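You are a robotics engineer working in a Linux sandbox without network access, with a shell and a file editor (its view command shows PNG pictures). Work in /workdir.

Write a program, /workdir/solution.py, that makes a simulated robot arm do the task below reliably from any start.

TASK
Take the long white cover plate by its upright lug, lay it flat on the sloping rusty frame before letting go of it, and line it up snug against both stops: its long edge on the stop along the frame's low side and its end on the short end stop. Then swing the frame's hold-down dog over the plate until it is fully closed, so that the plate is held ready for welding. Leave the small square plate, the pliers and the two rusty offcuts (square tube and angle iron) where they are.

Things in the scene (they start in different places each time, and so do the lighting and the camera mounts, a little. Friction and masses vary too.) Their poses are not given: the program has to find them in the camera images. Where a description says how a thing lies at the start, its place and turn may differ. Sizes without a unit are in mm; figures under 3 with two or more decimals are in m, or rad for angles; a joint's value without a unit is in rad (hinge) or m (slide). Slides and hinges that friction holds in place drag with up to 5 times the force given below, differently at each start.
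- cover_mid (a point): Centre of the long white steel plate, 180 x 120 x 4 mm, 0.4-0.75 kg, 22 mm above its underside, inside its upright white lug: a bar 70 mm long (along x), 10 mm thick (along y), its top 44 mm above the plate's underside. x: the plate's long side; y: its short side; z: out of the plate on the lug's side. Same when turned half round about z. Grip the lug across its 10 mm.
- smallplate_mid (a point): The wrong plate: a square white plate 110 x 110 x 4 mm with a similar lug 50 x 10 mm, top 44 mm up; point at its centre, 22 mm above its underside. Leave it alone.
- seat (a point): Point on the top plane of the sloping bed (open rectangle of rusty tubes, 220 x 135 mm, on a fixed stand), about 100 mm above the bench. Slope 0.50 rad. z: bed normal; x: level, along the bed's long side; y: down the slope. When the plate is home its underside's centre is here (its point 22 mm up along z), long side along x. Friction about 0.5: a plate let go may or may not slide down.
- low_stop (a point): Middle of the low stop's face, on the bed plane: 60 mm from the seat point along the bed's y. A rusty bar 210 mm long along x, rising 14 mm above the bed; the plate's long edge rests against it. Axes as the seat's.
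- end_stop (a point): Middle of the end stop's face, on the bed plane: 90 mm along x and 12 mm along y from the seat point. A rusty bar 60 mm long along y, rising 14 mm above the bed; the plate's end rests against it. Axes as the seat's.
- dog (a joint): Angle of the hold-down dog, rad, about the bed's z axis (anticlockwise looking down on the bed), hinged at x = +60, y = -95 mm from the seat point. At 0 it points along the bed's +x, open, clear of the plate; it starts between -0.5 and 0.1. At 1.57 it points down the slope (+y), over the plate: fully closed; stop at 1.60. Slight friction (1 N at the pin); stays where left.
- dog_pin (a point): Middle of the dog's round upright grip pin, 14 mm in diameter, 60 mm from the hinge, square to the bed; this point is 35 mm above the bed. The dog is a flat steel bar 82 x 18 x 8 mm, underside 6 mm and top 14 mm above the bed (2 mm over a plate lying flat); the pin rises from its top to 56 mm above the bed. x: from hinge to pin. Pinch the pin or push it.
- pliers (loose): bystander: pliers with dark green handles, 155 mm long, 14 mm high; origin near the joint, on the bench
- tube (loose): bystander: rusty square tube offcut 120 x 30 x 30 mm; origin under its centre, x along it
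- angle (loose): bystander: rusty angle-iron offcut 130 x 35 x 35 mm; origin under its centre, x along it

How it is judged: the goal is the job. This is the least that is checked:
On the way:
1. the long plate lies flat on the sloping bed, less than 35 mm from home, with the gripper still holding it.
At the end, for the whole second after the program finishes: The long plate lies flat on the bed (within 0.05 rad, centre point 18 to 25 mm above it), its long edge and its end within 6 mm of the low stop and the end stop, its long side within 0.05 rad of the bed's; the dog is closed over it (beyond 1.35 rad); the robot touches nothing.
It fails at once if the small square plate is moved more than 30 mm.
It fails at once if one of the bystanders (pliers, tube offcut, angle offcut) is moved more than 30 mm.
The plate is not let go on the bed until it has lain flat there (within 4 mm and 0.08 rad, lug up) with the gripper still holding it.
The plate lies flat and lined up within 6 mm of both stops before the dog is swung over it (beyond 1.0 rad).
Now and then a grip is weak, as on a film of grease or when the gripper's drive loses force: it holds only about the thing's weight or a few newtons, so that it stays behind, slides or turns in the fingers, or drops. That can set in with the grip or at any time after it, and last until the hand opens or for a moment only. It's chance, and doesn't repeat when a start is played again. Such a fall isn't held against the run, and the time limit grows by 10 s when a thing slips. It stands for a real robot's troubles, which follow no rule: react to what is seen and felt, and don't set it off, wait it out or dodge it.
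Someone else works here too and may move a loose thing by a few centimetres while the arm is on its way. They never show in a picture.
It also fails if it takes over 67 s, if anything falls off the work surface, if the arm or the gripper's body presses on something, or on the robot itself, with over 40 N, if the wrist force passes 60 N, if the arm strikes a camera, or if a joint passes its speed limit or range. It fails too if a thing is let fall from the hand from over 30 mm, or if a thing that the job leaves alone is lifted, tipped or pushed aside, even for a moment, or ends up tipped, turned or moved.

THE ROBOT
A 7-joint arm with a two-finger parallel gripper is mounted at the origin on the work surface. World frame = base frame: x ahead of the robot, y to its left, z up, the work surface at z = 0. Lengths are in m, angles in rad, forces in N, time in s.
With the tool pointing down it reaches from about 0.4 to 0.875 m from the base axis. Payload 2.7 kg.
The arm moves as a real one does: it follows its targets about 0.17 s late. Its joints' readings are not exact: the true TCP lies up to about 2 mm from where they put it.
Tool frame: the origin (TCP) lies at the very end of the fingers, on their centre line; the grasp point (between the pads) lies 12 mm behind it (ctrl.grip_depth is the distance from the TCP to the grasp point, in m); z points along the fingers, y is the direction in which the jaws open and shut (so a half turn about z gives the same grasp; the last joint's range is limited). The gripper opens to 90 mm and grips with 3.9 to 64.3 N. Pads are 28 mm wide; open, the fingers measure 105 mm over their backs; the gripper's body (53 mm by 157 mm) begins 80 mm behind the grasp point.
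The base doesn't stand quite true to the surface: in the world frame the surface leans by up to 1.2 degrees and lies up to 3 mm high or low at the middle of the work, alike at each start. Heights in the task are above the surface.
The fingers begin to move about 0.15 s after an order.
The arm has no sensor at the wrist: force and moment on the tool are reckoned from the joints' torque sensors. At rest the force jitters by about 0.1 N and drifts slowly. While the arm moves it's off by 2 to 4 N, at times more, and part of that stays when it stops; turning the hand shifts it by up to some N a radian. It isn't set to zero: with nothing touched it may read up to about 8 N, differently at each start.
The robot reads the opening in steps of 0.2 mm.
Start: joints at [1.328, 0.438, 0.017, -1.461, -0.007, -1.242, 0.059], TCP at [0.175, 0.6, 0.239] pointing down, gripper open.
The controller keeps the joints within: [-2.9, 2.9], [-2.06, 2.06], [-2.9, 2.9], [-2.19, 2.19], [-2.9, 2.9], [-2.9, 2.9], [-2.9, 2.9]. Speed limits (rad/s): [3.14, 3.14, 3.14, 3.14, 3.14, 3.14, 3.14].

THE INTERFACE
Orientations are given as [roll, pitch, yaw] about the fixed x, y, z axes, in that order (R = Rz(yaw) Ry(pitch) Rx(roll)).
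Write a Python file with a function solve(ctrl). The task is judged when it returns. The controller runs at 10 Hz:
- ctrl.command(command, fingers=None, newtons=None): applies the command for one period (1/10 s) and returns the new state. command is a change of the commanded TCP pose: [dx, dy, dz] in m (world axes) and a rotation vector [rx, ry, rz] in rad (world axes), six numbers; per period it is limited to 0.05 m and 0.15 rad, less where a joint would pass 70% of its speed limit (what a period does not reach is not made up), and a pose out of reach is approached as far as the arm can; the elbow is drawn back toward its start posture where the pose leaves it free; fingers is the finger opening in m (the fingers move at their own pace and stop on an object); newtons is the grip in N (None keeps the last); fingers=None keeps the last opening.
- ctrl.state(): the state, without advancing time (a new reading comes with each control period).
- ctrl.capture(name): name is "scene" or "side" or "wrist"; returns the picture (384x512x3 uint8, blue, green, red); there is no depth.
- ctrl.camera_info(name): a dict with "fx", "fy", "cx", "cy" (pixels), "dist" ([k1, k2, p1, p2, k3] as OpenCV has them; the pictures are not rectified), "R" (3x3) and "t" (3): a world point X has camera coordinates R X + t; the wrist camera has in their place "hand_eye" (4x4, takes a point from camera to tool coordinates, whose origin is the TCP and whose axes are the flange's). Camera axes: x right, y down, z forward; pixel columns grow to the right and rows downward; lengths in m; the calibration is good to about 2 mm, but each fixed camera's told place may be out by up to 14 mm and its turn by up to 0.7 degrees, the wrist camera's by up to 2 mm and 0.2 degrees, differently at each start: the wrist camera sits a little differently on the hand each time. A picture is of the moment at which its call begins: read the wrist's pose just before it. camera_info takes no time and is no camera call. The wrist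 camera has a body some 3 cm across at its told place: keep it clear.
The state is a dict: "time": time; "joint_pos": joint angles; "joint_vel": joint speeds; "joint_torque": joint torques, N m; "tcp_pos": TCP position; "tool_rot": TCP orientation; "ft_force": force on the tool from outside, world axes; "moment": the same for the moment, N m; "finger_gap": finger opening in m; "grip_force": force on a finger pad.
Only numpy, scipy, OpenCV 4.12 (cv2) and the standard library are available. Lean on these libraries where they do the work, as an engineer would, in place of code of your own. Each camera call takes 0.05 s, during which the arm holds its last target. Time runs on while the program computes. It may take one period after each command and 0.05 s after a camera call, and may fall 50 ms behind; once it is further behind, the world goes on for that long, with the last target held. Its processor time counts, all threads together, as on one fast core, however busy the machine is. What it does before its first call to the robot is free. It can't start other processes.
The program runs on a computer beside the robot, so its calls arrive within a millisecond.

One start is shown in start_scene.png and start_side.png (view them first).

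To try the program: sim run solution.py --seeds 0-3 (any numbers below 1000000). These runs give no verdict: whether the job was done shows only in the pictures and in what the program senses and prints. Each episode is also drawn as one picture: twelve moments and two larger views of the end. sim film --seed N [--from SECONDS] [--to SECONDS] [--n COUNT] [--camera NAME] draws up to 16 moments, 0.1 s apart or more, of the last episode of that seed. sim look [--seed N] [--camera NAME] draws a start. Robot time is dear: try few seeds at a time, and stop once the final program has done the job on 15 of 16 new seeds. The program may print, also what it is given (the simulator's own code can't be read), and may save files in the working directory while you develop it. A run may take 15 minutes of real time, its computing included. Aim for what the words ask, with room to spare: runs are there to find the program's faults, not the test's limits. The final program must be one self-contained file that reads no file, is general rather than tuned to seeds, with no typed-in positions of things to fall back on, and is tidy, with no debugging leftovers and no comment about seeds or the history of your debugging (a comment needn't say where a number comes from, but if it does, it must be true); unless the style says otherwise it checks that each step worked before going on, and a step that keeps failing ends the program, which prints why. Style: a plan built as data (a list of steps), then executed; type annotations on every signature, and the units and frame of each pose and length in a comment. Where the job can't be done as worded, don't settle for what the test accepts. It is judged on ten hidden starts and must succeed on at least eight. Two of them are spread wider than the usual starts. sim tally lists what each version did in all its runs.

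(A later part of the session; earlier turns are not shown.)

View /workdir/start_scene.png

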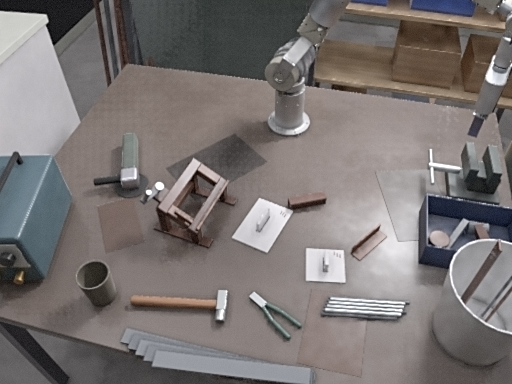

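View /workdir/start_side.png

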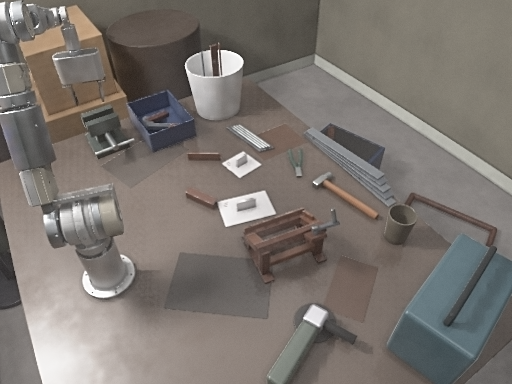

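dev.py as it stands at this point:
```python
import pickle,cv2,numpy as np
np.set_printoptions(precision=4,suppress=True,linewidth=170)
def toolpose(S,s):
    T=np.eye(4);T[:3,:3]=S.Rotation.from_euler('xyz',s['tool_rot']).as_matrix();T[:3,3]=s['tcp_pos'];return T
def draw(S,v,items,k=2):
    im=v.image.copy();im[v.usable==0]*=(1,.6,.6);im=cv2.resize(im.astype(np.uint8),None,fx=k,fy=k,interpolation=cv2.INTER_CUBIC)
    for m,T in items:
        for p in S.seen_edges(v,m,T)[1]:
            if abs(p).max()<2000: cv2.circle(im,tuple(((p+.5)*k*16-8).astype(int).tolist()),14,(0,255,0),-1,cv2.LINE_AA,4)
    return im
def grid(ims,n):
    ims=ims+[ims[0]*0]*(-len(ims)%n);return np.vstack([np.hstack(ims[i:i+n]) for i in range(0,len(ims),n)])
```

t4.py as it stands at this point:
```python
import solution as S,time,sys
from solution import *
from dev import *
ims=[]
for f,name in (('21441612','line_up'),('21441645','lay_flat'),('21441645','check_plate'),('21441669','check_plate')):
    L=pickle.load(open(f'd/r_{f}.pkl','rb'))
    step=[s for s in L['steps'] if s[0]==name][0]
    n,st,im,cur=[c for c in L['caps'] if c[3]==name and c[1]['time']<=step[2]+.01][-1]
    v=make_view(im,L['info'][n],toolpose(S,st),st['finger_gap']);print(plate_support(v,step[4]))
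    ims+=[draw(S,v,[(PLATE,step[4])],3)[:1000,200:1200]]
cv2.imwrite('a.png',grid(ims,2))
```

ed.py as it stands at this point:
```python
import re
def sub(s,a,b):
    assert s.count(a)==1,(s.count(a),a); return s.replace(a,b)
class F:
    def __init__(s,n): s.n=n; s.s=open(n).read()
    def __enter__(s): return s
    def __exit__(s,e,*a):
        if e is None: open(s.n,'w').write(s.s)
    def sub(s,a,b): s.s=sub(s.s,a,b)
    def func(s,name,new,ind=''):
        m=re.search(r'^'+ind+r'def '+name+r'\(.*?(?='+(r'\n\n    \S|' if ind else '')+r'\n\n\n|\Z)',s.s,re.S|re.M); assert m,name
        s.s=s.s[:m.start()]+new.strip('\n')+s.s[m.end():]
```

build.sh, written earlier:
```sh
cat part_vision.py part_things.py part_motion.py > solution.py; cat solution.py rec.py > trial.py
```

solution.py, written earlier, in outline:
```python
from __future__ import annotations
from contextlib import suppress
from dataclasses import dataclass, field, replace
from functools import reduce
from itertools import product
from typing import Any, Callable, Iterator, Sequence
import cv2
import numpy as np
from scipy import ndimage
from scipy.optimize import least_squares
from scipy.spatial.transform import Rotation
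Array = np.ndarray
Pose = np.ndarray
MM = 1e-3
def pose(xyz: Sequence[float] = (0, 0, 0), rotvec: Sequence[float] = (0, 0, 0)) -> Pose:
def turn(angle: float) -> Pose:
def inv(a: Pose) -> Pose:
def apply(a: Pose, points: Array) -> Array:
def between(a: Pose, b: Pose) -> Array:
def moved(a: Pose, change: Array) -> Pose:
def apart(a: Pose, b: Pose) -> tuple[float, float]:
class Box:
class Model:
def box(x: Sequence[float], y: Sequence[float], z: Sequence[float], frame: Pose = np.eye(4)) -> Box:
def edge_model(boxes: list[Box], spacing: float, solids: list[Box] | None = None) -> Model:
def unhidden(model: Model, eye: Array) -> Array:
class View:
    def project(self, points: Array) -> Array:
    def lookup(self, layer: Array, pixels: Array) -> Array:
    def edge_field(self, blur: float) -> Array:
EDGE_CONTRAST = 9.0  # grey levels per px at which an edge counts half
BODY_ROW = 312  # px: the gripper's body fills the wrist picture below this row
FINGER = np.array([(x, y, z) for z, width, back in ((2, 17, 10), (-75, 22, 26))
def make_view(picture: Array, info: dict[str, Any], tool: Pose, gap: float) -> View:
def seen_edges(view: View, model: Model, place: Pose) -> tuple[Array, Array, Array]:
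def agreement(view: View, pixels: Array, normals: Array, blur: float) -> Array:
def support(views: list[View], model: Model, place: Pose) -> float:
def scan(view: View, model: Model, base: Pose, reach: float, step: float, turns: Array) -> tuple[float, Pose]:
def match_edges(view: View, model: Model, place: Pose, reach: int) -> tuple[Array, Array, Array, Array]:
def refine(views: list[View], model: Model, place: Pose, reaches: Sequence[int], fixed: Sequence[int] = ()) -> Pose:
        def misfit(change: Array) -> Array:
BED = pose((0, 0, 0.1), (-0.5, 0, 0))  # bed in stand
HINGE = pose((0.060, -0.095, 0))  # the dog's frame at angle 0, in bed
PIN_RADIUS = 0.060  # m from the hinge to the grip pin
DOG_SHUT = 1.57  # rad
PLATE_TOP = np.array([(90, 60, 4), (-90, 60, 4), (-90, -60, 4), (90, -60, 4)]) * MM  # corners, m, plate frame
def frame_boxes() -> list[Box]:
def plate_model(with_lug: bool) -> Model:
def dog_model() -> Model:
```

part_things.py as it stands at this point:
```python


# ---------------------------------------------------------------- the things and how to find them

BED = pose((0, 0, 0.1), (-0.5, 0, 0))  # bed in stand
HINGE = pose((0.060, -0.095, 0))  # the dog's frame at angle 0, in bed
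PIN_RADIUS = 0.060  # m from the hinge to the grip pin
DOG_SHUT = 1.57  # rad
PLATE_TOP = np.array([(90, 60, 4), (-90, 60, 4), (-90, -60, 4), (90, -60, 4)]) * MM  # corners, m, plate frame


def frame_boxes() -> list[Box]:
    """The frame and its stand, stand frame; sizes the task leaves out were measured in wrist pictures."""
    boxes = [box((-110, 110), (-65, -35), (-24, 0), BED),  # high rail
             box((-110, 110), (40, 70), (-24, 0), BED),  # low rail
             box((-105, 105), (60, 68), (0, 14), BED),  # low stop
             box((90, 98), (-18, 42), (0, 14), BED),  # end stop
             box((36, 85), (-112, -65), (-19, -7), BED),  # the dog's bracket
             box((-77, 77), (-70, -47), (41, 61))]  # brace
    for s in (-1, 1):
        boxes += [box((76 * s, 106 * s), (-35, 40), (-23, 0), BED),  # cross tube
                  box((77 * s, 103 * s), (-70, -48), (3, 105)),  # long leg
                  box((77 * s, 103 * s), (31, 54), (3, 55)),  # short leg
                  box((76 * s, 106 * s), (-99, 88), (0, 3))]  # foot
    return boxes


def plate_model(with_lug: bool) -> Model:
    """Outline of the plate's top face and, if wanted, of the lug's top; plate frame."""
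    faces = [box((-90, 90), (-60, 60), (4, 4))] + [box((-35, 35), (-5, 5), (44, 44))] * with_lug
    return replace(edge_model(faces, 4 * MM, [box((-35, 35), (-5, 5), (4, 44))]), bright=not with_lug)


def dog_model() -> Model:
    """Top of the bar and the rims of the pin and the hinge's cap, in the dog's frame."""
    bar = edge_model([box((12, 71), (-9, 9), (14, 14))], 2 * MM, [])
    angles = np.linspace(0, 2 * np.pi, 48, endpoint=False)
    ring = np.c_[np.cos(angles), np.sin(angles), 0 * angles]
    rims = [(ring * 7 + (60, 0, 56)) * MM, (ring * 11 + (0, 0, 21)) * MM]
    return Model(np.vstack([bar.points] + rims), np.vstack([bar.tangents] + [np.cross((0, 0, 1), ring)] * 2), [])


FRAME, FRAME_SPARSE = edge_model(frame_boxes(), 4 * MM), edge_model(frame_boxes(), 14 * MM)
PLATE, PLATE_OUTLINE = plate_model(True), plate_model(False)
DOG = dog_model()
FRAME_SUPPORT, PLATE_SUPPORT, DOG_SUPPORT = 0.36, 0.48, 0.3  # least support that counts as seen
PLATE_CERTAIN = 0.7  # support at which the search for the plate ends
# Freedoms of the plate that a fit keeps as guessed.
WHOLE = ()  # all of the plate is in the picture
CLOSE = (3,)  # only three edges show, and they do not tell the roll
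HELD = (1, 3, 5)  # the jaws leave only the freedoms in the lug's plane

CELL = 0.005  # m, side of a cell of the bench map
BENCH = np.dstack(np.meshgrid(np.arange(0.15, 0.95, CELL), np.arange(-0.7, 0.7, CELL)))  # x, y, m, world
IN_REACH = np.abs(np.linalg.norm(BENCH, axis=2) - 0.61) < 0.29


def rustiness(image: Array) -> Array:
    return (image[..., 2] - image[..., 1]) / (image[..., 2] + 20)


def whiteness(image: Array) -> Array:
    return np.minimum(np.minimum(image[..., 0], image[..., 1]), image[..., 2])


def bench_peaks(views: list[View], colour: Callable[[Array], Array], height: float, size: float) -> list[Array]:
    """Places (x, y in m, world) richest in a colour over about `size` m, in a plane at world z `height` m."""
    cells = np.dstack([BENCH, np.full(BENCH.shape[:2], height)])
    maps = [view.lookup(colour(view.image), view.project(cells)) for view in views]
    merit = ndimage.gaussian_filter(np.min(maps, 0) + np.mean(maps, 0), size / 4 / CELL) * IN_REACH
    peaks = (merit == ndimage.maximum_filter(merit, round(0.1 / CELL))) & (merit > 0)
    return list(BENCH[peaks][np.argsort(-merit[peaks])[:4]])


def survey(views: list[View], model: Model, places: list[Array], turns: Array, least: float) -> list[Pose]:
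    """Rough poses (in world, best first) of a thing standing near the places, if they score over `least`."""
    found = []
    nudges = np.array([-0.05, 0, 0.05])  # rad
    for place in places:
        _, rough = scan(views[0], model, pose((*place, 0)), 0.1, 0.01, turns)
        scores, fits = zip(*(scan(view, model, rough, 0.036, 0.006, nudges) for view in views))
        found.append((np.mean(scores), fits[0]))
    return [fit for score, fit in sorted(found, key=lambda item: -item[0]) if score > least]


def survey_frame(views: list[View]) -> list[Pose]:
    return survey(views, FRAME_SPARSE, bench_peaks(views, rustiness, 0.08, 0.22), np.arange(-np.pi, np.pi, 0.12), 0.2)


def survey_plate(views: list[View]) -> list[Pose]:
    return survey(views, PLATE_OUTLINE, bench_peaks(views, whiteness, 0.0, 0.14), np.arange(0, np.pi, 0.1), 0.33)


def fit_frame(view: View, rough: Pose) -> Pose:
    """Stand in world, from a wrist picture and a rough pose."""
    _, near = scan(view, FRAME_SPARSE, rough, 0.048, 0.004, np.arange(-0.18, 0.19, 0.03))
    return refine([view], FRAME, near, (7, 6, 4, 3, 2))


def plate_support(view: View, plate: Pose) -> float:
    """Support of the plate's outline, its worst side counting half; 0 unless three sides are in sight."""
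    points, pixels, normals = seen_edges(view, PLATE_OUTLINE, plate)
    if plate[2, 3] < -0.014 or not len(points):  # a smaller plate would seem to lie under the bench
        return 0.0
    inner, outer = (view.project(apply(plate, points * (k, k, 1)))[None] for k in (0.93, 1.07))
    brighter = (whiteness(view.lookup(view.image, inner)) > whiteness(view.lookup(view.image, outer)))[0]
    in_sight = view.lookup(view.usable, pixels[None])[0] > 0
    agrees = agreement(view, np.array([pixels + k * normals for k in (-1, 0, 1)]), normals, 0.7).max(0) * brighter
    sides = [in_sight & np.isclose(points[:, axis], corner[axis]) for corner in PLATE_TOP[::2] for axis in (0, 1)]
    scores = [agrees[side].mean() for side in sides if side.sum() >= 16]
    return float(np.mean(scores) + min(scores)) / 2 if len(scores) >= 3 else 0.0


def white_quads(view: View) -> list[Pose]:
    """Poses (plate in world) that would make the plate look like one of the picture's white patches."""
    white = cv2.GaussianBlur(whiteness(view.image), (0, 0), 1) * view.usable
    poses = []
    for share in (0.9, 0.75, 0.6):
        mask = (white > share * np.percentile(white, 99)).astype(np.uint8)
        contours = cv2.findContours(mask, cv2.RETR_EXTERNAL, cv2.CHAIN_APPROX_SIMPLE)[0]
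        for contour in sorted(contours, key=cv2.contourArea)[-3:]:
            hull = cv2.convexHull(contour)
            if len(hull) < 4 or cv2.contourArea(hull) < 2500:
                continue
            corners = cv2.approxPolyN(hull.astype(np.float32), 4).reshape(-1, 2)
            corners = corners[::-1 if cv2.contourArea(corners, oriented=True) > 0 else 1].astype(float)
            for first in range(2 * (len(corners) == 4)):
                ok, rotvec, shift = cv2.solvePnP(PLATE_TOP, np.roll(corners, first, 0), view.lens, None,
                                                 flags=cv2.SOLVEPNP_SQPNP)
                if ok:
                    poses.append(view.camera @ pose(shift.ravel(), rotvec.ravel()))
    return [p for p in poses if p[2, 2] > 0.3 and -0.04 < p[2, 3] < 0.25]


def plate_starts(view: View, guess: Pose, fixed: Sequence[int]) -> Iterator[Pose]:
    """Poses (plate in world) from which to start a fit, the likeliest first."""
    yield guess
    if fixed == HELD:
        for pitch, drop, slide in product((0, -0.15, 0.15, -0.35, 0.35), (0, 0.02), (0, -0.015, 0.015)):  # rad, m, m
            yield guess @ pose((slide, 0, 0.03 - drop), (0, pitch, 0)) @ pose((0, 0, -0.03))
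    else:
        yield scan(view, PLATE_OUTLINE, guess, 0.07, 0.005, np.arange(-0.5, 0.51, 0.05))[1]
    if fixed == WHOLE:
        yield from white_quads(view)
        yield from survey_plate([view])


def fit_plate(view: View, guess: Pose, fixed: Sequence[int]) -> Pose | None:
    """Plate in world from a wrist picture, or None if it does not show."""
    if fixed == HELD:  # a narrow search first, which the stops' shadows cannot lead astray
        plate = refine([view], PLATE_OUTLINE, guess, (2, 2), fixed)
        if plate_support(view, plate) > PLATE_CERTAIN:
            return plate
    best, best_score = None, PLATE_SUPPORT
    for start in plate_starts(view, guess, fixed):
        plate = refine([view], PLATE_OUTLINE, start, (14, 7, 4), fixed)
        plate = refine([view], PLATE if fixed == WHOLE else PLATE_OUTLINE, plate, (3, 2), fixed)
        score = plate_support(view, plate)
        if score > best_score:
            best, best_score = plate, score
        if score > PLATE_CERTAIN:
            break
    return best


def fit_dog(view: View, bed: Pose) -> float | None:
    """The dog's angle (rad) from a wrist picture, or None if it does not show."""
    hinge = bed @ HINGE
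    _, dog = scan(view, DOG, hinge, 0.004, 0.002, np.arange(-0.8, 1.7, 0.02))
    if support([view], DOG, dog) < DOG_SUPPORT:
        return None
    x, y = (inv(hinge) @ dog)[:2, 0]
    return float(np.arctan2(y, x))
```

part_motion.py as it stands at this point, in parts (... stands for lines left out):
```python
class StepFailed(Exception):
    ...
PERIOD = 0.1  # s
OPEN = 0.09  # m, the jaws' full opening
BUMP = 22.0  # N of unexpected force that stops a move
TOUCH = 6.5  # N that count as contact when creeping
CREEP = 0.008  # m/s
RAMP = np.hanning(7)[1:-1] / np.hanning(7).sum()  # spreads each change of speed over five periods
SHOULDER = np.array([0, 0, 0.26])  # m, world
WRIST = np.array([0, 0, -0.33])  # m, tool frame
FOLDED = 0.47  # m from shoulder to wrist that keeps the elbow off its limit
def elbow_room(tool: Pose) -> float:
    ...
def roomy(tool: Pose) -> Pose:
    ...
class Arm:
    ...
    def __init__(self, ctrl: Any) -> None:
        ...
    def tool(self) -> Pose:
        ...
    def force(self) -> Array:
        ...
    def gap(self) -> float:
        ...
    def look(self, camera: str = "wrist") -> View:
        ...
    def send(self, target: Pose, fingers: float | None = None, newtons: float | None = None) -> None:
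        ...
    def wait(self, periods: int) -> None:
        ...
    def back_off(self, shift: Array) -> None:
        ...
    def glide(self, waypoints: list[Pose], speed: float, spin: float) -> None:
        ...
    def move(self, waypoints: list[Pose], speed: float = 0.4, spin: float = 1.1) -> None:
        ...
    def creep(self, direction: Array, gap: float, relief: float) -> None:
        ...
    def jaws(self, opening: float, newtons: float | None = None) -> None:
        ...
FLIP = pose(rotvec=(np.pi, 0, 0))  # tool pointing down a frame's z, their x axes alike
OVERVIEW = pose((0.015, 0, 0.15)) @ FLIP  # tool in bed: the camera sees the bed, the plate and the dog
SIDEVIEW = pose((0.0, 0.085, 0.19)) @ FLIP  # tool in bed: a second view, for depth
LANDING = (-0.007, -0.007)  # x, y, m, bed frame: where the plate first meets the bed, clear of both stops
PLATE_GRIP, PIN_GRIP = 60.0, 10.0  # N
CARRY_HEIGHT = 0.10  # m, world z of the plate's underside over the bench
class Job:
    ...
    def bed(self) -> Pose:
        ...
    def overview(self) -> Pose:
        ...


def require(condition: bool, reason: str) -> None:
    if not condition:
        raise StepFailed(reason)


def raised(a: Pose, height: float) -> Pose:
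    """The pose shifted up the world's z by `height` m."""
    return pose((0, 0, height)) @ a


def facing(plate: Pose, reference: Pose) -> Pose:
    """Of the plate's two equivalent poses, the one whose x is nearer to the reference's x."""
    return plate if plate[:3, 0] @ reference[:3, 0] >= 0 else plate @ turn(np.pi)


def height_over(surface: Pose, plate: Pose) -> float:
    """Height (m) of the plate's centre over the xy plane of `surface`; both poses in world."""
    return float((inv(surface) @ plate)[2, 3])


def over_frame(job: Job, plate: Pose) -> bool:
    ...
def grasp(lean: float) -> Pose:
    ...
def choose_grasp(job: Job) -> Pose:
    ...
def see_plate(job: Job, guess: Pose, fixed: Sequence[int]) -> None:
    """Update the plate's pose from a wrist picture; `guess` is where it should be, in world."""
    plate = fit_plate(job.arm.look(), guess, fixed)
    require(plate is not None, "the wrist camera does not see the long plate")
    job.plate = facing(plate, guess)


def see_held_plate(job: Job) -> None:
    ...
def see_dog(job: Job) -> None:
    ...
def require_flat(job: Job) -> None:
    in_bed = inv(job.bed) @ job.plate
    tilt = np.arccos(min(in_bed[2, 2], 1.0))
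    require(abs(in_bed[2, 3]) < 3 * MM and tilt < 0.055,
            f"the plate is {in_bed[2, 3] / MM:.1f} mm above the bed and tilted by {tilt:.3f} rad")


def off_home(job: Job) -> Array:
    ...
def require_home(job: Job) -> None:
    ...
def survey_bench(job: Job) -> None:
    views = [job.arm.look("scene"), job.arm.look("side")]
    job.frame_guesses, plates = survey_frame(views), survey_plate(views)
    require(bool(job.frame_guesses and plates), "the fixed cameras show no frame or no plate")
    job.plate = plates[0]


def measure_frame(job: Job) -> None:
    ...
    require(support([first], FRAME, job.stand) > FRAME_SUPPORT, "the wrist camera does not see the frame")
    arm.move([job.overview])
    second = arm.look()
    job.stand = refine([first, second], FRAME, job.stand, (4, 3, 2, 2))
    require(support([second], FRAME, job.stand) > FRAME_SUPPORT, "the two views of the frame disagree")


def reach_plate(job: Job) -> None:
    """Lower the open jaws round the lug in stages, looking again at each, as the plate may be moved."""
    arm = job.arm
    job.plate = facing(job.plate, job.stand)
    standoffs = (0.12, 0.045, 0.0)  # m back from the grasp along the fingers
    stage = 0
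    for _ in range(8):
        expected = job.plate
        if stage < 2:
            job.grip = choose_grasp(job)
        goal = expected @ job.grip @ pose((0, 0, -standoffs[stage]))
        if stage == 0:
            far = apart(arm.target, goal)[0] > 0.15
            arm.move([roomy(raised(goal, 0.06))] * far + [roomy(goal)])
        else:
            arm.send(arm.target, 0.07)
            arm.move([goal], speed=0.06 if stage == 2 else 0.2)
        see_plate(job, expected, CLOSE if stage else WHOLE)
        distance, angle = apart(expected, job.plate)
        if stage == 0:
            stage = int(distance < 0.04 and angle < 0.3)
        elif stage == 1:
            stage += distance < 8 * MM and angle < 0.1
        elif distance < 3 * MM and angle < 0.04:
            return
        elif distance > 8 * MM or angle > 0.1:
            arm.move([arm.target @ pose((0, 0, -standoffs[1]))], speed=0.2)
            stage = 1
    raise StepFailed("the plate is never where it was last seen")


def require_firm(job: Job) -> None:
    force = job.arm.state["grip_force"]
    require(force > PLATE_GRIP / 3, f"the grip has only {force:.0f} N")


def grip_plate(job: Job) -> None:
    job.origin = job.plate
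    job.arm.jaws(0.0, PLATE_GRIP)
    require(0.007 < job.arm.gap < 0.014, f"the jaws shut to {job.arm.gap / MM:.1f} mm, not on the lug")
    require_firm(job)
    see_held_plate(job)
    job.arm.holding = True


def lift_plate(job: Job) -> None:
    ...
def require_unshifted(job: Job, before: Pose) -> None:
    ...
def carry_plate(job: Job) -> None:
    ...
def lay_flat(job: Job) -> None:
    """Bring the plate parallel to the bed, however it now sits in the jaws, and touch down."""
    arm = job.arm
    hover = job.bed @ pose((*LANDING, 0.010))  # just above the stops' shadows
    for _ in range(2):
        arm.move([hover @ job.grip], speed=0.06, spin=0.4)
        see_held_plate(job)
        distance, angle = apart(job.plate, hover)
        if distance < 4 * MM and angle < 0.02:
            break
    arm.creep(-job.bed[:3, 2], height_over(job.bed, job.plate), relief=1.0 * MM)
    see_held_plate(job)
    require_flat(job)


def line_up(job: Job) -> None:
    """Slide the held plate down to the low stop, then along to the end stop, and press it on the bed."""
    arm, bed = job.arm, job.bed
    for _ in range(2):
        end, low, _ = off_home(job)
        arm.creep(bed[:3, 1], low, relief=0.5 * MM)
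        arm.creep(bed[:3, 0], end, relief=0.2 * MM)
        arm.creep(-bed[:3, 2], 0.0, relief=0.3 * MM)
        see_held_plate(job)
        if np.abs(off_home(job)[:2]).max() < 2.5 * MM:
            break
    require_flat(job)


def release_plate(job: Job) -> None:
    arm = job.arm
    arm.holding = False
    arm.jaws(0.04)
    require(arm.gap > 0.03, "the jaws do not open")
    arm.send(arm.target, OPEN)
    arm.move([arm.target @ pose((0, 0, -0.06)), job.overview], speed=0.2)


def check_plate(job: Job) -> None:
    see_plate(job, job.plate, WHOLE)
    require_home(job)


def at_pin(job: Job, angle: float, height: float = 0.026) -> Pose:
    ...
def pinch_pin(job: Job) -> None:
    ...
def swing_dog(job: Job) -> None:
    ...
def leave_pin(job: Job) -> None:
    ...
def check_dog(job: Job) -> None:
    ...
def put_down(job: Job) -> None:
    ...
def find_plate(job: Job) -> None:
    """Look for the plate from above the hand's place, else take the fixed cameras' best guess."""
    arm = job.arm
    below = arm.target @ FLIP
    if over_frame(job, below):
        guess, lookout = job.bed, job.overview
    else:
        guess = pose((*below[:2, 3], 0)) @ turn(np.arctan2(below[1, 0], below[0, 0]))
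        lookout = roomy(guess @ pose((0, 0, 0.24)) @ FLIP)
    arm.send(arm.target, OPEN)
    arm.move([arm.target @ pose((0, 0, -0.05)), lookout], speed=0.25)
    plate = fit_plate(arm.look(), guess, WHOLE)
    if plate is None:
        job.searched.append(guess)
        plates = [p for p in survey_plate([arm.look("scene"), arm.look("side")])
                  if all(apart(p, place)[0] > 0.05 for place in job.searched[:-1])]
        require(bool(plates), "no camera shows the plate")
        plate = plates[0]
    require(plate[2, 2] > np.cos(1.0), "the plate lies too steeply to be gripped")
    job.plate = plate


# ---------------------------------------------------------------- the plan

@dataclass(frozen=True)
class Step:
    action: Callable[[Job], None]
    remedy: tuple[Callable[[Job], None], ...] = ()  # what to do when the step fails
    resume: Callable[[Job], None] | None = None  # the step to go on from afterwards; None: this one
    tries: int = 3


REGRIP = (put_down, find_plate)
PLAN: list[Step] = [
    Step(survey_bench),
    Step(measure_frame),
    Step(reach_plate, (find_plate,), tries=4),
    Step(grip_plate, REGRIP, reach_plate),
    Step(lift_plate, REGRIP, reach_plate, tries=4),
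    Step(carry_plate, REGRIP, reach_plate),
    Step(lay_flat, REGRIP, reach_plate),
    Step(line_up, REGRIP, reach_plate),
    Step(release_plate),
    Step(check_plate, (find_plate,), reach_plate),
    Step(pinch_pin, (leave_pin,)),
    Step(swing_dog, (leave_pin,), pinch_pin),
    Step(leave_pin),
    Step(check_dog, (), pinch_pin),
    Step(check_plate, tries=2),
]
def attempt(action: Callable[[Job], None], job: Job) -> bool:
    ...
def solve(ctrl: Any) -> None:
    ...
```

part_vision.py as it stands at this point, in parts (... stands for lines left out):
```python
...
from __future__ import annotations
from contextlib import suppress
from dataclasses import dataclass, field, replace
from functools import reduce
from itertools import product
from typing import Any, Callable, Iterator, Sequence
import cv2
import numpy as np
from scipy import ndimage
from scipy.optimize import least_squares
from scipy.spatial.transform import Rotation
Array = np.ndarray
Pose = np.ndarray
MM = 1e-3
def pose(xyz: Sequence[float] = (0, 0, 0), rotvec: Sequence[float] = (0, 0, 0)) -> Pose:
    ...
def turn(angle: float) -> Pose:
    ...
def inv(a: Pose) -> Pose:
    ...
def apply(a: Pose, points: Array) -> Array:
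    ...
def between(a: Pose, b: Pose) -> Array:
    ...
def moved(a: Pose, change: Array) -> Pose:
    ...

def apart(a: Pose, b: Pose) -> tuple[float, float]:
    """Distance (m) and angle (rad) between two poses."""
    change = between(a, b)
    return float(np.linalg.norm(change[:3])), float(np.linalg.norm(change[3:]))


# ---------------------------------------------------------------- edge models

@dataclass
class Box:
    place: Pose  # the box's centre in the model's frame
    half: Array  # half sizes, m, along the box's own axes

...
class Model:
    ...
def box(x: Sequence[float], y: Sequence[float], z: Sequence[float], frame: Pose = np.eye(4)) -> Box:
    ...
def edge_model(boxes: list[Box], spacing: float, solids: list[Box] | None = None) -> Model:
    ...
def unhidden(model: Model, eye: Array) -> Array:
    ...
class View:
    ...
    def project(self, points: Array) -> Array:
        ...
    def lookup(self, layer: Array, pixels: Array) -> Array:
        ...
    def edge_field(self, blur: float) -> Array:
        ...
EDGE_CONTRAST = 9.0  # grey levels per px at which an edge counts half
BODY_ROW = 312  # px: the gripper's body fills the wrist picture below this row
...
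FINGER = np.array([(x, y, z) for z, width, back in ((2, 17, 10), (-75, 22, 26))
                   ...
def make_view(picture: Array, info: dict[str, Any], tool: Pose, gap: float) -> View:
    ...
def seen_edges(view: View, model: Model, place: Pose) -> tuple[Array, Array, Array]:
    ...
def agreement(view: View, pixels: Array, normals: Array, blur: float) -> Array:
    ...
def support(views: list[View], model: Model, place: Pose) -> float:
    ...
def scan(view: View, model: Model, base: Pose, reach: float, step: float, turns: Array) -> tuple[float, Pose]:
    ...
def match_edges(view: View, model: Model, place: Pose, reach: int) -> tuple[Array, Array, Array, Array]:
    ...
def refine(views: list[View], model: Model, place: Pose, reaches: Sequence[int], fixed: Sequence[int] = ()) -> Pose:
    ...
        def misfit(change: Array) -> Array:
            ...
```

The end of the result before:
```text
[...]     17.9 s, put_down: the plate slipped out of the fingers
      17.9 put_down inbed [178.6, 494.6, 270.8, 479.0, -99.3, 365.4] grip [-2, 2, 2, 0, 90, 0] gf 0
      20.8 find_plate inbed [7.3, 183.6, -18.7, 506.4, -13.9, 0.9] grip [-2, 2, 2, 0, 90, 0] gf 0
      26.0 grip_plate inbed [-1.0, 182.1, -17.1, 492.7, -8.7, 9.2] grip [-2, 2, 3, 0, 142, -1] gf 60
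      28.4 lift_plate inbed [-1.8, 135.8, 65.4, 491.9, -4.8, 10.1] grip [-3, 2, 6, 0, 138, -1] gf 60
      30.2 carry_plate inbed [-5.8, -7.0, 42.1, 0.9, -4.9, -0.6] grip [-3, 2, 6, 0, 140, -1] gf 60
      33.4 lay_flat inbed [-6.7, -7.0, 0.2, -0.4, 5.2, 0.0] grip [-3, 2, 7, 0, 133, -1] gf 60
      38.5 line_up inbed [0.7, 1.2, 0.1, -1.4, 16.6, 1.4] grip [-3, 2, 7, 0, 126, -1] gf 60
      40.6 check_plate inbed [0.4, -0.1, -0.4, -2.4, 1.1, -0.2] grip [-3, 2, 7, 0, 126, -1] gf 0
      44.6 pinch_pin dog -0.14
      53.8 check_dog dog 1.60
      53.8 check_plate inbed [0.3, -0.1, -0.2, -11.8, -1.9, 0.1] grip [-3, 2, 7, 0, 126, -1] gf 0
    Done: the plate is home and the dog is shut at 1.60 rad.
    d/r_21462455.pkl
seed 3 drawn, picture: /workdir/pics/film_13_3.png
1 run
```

```bash
cd /workdir; cat > t4.py <<'E'
import solution as S,time,sys
from solution import *
from dev import *
ims=[]
for a in sys.argv[1:]:
    f,name,k=a.split(':')
    L=pickle.load(open(f'd/r_{f}.pkl','rb'))
    step=[s for s in L['steps'] if s[0]==name][int(k)]
    n,st,im,cur=[c for c in L['caps'] if c[3]==name and c[0]=='wrist' and c[1]['time']<=step[2]+.01][-1]
    v=make_view(im,L['info'][n],toolpose(S,st),st['finger_gap']);print(plate_support(v,step[4]))
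    ims+=[draw(S,v,[(PLATE,step[4])],2)[:680]]
cv2.imwrite('a.png',grid(ims,2))
E
python3 t4.py 21458104:line_up:0 21458104:line_up:1 21458104:find_plate:0 21458104:find_plate:1 21458104:find_plate:2 21462455:find_plate:0
```

View /workdir/a.png

```text
0.7309749126434326
0.5334424376487732
0.0
0.7390643358230591
0.8521716594696045
0.0
```

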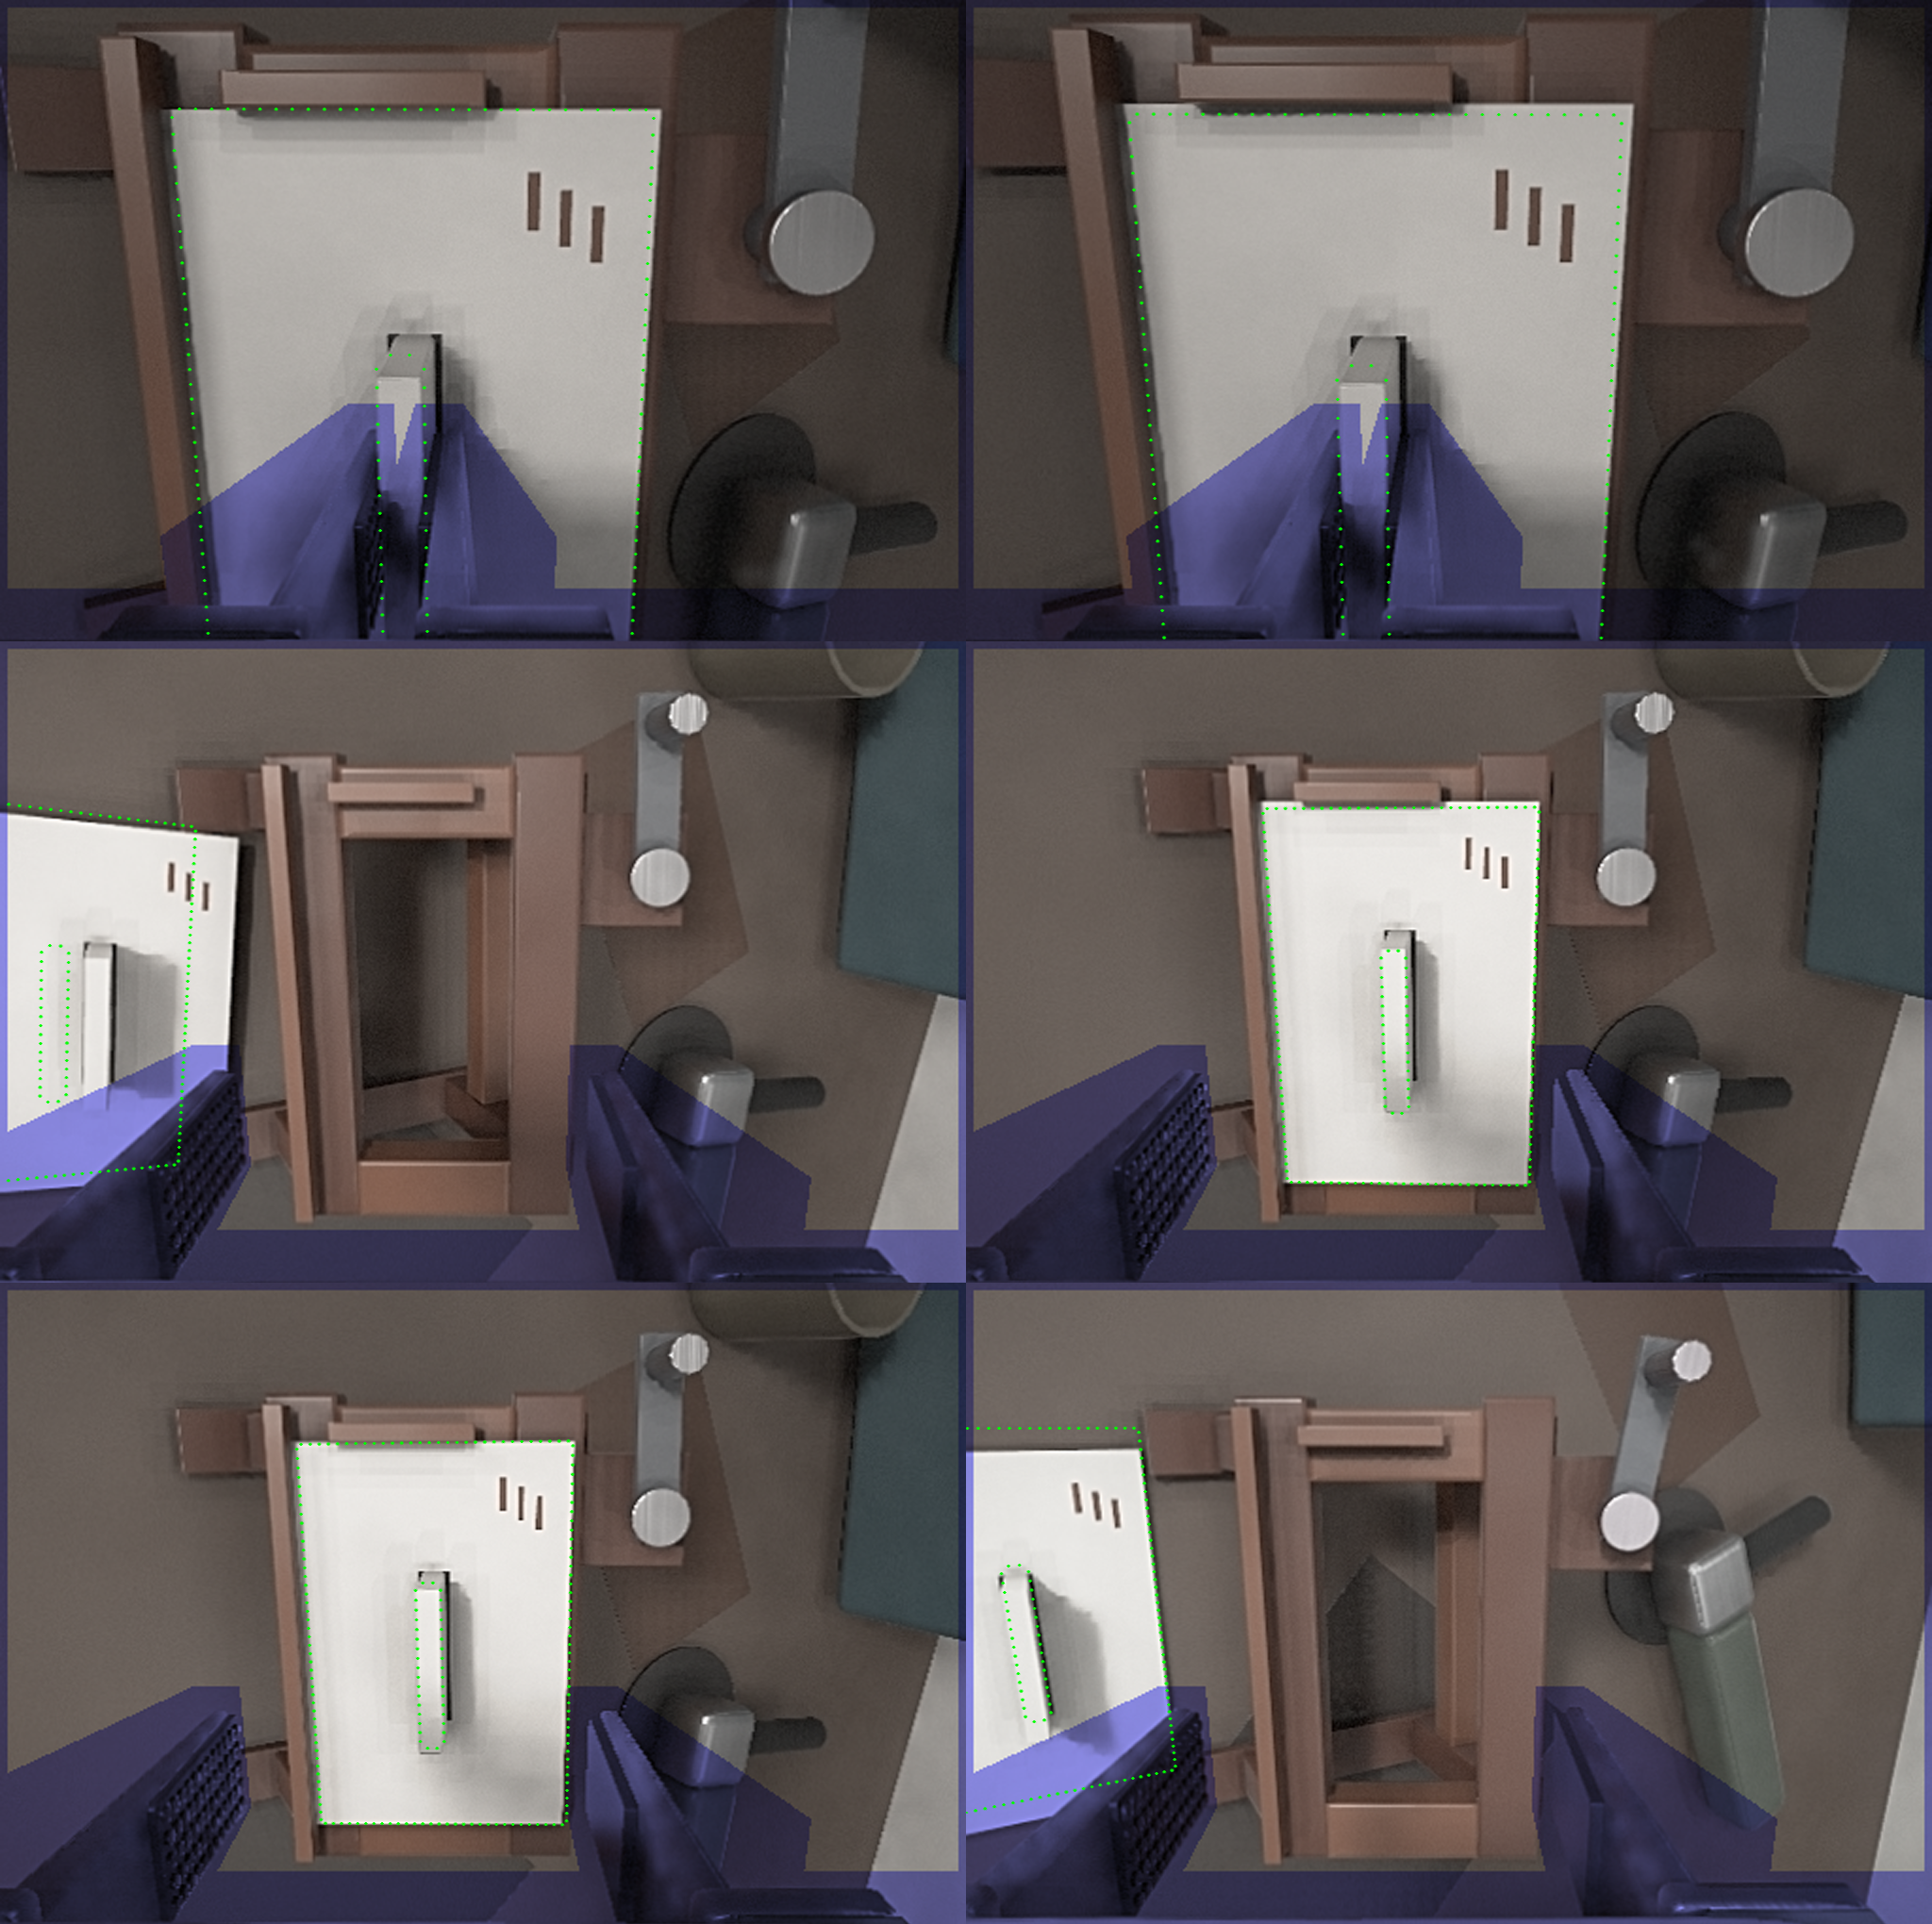

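```bash
cd /workdir; cat > t6.py <<'E'
import solution as S,time,sys
from solution import *
from dev import *
rows=[]
for f,name in (('21458104','line_up'),('21458104','find_plate'),('21441645','line_up'),('21441612','line_up'),('21398068','line_up')):
    L=pickle.load(open(f'd/r_{f}.pkl','rb'))
    n,st,im,cur=[c for c in L['caps'] if c[3]==name and c[0]=='wrist'][-1]
    x=im[30:140,55:375].astype(np.float32);ch=(x[...,2]-x[...,0])/(x[...,2]+x[...,0]+10)
    lg=(np.log(x[...,0]+8)-3)*110
    rows.append(np.hstack([x,np.dstack([220-ch*800]*3),np.dstack([lg]*3)]))
cv2.imwrite('a.png',cv2.resize(np.vstack(rows).clip(0,255).astype(np.uint8),None,fx=2,fy=2,interpolation=cv2.INTER_NEAREST))
E
python3 t6.py
```

View /workdir/a.png

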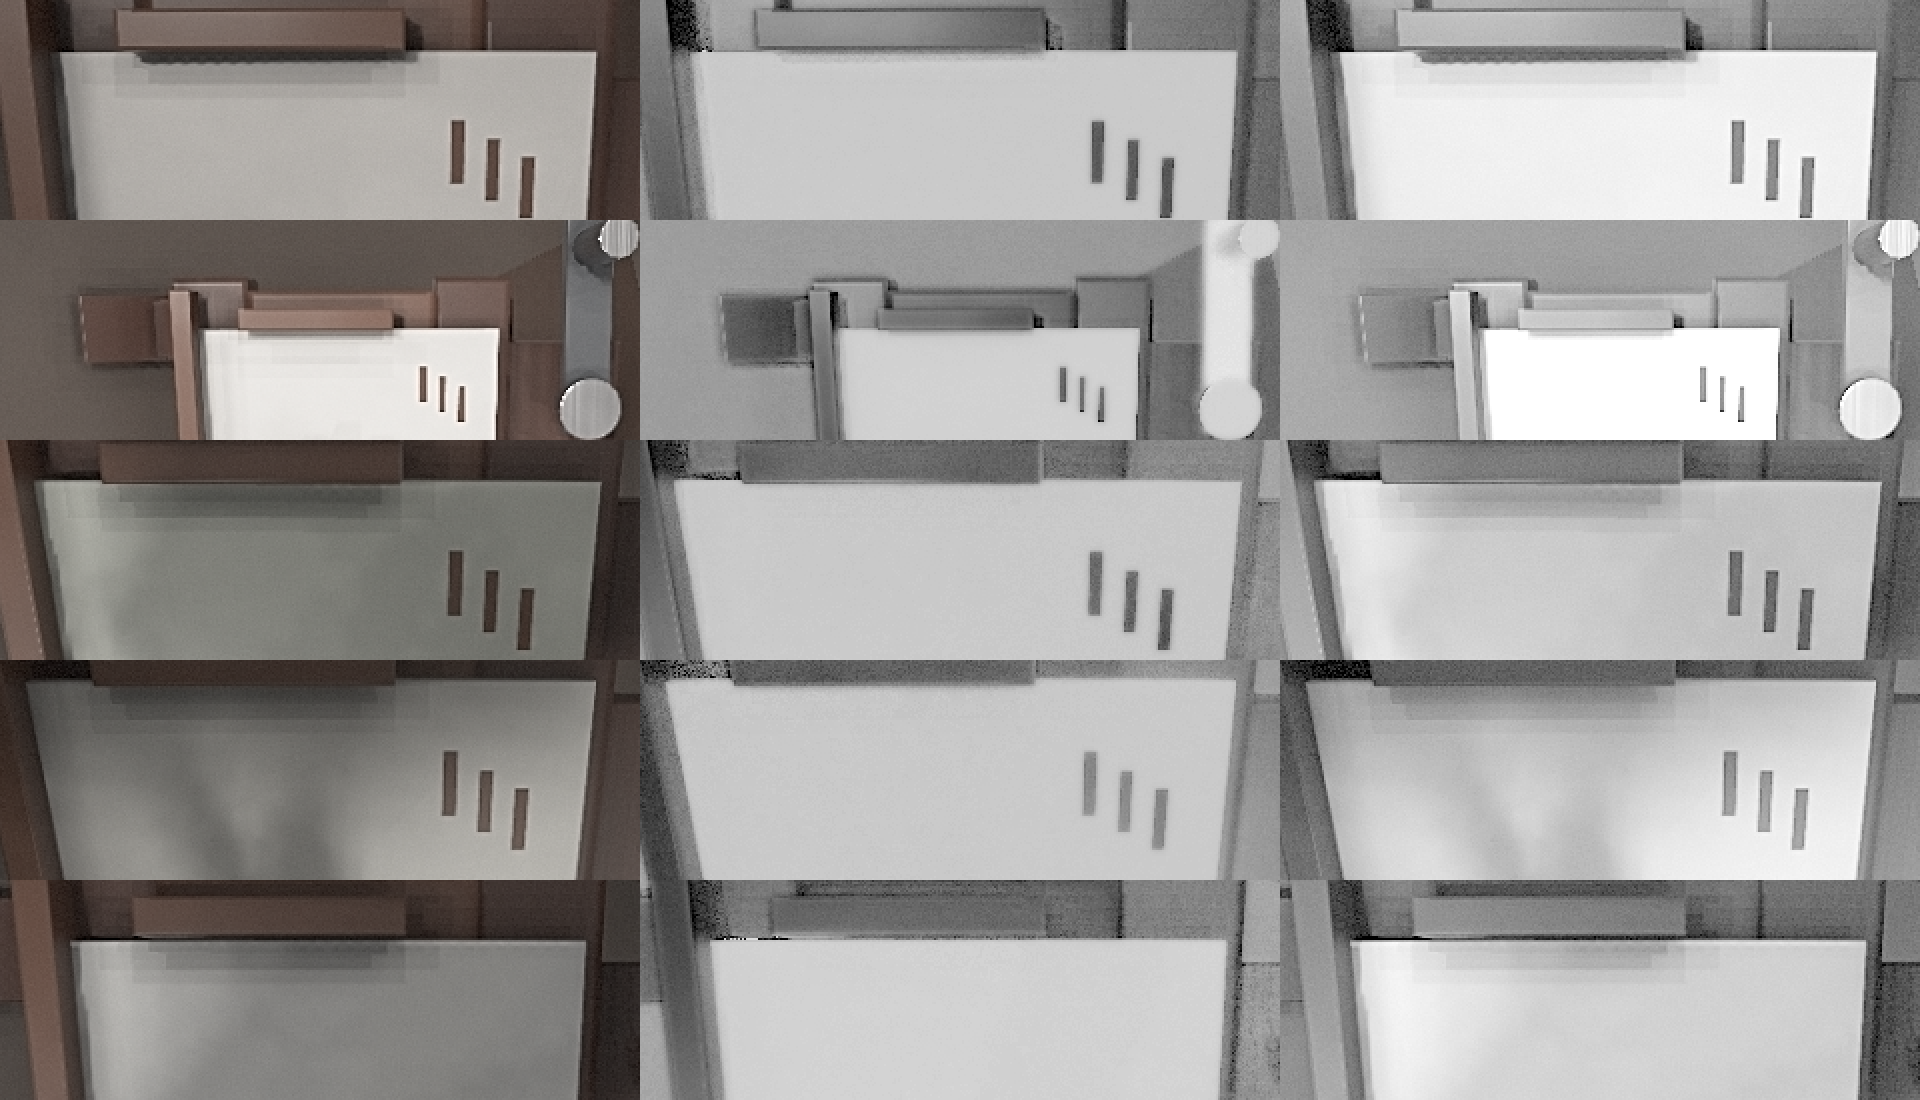

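```bash
cd /workdir; python3 - <<'E'
from ed import F
with F('part_things.py') as f:
    f.sub('''def dog_model()''','''def unshaded_model() -> Model:
    """The parts of the plate's outline that the stops cannot shade when it lies on the bed; plate frame."""
    outline = edge_model([box((-90, 90), (-60, 60), (4, 4))], 2 * MM, [])
    x, y, _ = outline.points.T / MM
    keep = (y < 50) & ((x < 80) | (y < -26))
    return Model(outline.points[keep], outline.tangents[keep], [], bright=True)


def dog_model()''')
    f.sub("PLATE, PLATE_OUTLINE = plate_model(True), plate_model(False)","PLATE, PLATE_OUTLINE, PLATE_UNSHADED = plate_model(True), plate_model(False), unshaded_model()")
    f.sub("in the lug's plane\n","in the lug's plane\nFLAT = (2, 3, 4)  # it lies on a known plane\n")
    f.sub('''def plate_support(view: View, plate: Pose) -> float:
    """Support of the plate's outline, its worst side counting half; 0 unless three sides are in sight."""
    points, pixels, normals = seen_edges(view, PLATE_OUTLINE, plate)''','''def plate_support(view: View, plate: Pose, outline: Model = PLATE_OUTLINE, least_sides: int = 3) -> float:
    """Support of the plate's outline, its worst side counting half; 0 if too few sides are in sight."""
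    points, pixels, normals = seen_edges(view, outline, plate)''')
    f.sub("len(scores) >= 3","len(scores) >= least_sides")
    f.sub("  # a narrow search first, which the stops' shadows cannot lead astray","  # it has seldom slipped, and a narrow search is not led astray by the frame's edges")
    f.sub('''def fit_dog(''','''def fit_on_bed(view: View, guess: Pose, bed: Pose) -> Pose | None:
    """Plate in world if it lies flat on the bed near the guess, else None."""
    in_bed = inv(bed) @ facing(guess, bed)
    if np.abs(in_bed[:2, 3]).max() > 0.06 or abs(in_bed[2, 3]) > 0.012 or in_bed[2, 2] < np.cos(0.12):
        return None
    flat = bed @ pose((*in_bed[:2, 3], 0)) @ turn(heading(in_bed))
    plate = refine([view], PLATE_UNSHADED, flat, (12, 6, 3), FLAT)
    return plate if plate_support(view, plate, PLATE_UNSHADED, 2) > PLATE_CERTAIN else None


def locate_plate(view: View, guess: Pose, fixed: Sequence[int], bed: Pose) -> Pose | None:
    """Plate in world, on the bed or anywhere else, its x the same way round as the guess's."""
    plate = fit_on_bed(view, guess, bed)
    if plate is None:
        plate = fit_plate(view, guess, fixed)
        if plate is None:
            return None
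        flat = fit_on_bed(view, plate, bed)
        plate = plate if flat is None else flat
    return facing(plate, guess)


def fit_dog(''')
    f.sub('''    x, y = (inv(hinge) @ dog)[:2, 0]
    return float(np.arctan2(y, x))''','''    return heading(inv(hinge) @ dog)''')
with F('part_motion.py') as f:
    a=f.s.index('def raised(');b=f.s.index('def height_over(');moved=f.s[a:b];f.s=f.s[:a]+f.s[b:]
    f.sub("plate = fit_plate(job.arm.look(), guess, fixed)","view = job.arm.look()\n    plate = fit_plate(view, guess, fixed) if fixed == HELD else locate_plate(view, guess, fixed, job.bed)")
    f.sub("job.plate = facing(plate, guess)","job.plate = plate")
    f.sub("fit_plate(arm.look(), guess, WHOLE)","locate_plate(arm.look(), guess, WHOLE, job.bed)")
    f.sub("turn(np.arctan2(below[1, 0], below[0, 0]))","turn(heading(below))")
    f.sub("abs(in_bed[2, 3]) < 3 * MM and tilt < 0.055","in_bed[2, 3] < 3 * MM and tilt < 0.04")
    f.sub('''relief=1.0 * MM)
    see_held_plate(job)
''','''relief=1.0 * MM)
    job.plate = arm.tool @ inv(job.grip)
''')
    f.func('line_up','''
def line_up(job: Job) -> None:
    """Slide the held plate down to the low stop, then along to the end stop, and press it on the bed."""
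    arm, bed = job.arm, job.bed
    for _ in range(2):
        end, low, _ = off_home(job)
        arm.creep(bed[:3, 1], low, relief=0.5 * MM)
        arm.creep(bed[:3, 0], end, relief=0.2 * MM)
        arm.creep(-bed[:3, 2], 0.0, relief=0.3 * MM)
        job.plate = arm.tool @ inv(job.grip)
        if off_home(job)[:2].max() < 2.5 * MM:
            return
    raise StepFailed("the plate sticks short of the stops")
''')
    f.sub("Step(line_up, REGRIP, reach_plate)","Step(line_up, (), release_plate)")
with F('part_vision.py') as f:
    f.sub('''# ---------------------------------------------------------------- edge models''',moved+'''def heading(a: Pose) -> float:
    """Direction (rad) of a pose's x axis in its parent's xy plane."""
    return float(np.arctan2(a[1, 0], a[0, 0]))


# ---------------------------------------------------------------- edge models''')
E
sh build.sh; cat > t7.py <<'E'
import solution as S,time,sys,glob
from solution import *
from dev import *
np.set_printoptions(precision=1)
for f in sorted(glob.glob('d/r_*.pkl'))[-int(sys.argv[1]):]:
    L=pickle.load(open(f,'rb'));print(f);bed=L['steps'][1][3]@BED
    for n,st,im,cur in L['caps']:
        if n!='wrist':continue
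        T=toolpose(S,st);v=make_view(im,L['info'][n],T,st['finger_gap'])
        if cur=='check_plate' or (st['time']>37 and cur in('find_plate','reach_plate','grip_plate')):
            p=fit_on_bed(v,bed@pose((.003,.003,0)),bed)
            print('  ',cur,None if p is None else (between(np.eye(4),inv(bed)@p)[[0,1,5]]*1e3,'%.2f'%plate_support(v,p,PLATE_UNSHADED,2)))
E
python3 t7.py 9
```

```text
d/r_21398068.pkl
   check_plate (array([-0.4, -0.1, -5.6]), '0.91')
   check_plate (array([-0.5, -0.2, -4.1]), '0.80')
d/r_21398220.pkl
   check_plate (array([ 0.5,  0.3, -7. ]), '0.89')
   check_plate (array([ 0.5,  0.3, -8.2]), '0.84')
d/r_21441612.pkl
   check_plate (array([ 0.6,  0.3, -3.6]), '0.85')
   check_plate (array([ 0.6,  0.4, -7.2]), '0.79')
d/r_21441645.pkl
   check_plate (array([ 0.5,  0.4, -6.9]), '0.88')
   check_plate (array([ 0.4,  0.4, -6.4]), '0.79')
d/r_21441669.pkl
   check_plate (array([ 0.7,  0.3, -5.5]), '0.86')
   check_plate (array([ 0.6,  0.2, -3.6]), '0.83')
d/r_21441713.pkl
   check_plate (array([ 0.2,  0.3, -3.6]), '0.86')
   check_plate (array([ 0.3,  0.1, -2.7]), '0.83')
d/r_21453031.pkl
   check_plate (array([ 0.6,  0.3, -4.7]), '0.91')
   check_plate (array([ 0.5,  0.2, -4.4]), '0.84')
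d/r_21458104.pkl
   find_plate (array([ 0.6,  0.7, -5.9]), '0.85')
   reach_plate (array([ 0.7,  0.7, -2.2]), '0.90')
   reach_plate (array([0.4, 1.2, 1.9]), '0.94')
   reach_plate (array([0.4, 1.5, 2.5]), '0.94')
   grip_plate (array([ 0.7, -1. ,  1.8]), '0.93')
   find_plate (array([ 0.9,  0.6, -1.7]), '0.89')
   reach_plate (array([ 0.7,  0.6, -0.9]), '0.91')
   reach_plate (array([0.5, 1.1, 2. ]), '0.94')
   reach_plate (array([0.5, 1.5, 2.6]), '0.94')
   grip_plate (array([ 0.6, -1.1,  2.7]), '0.93')
d/r_21462455.pkl
   check_plate (array([ 0.5,  0.1, -2.7]), '0.88')
   check_plate (array([ 0.4,  0.1, -3.6]), '0.81')
```

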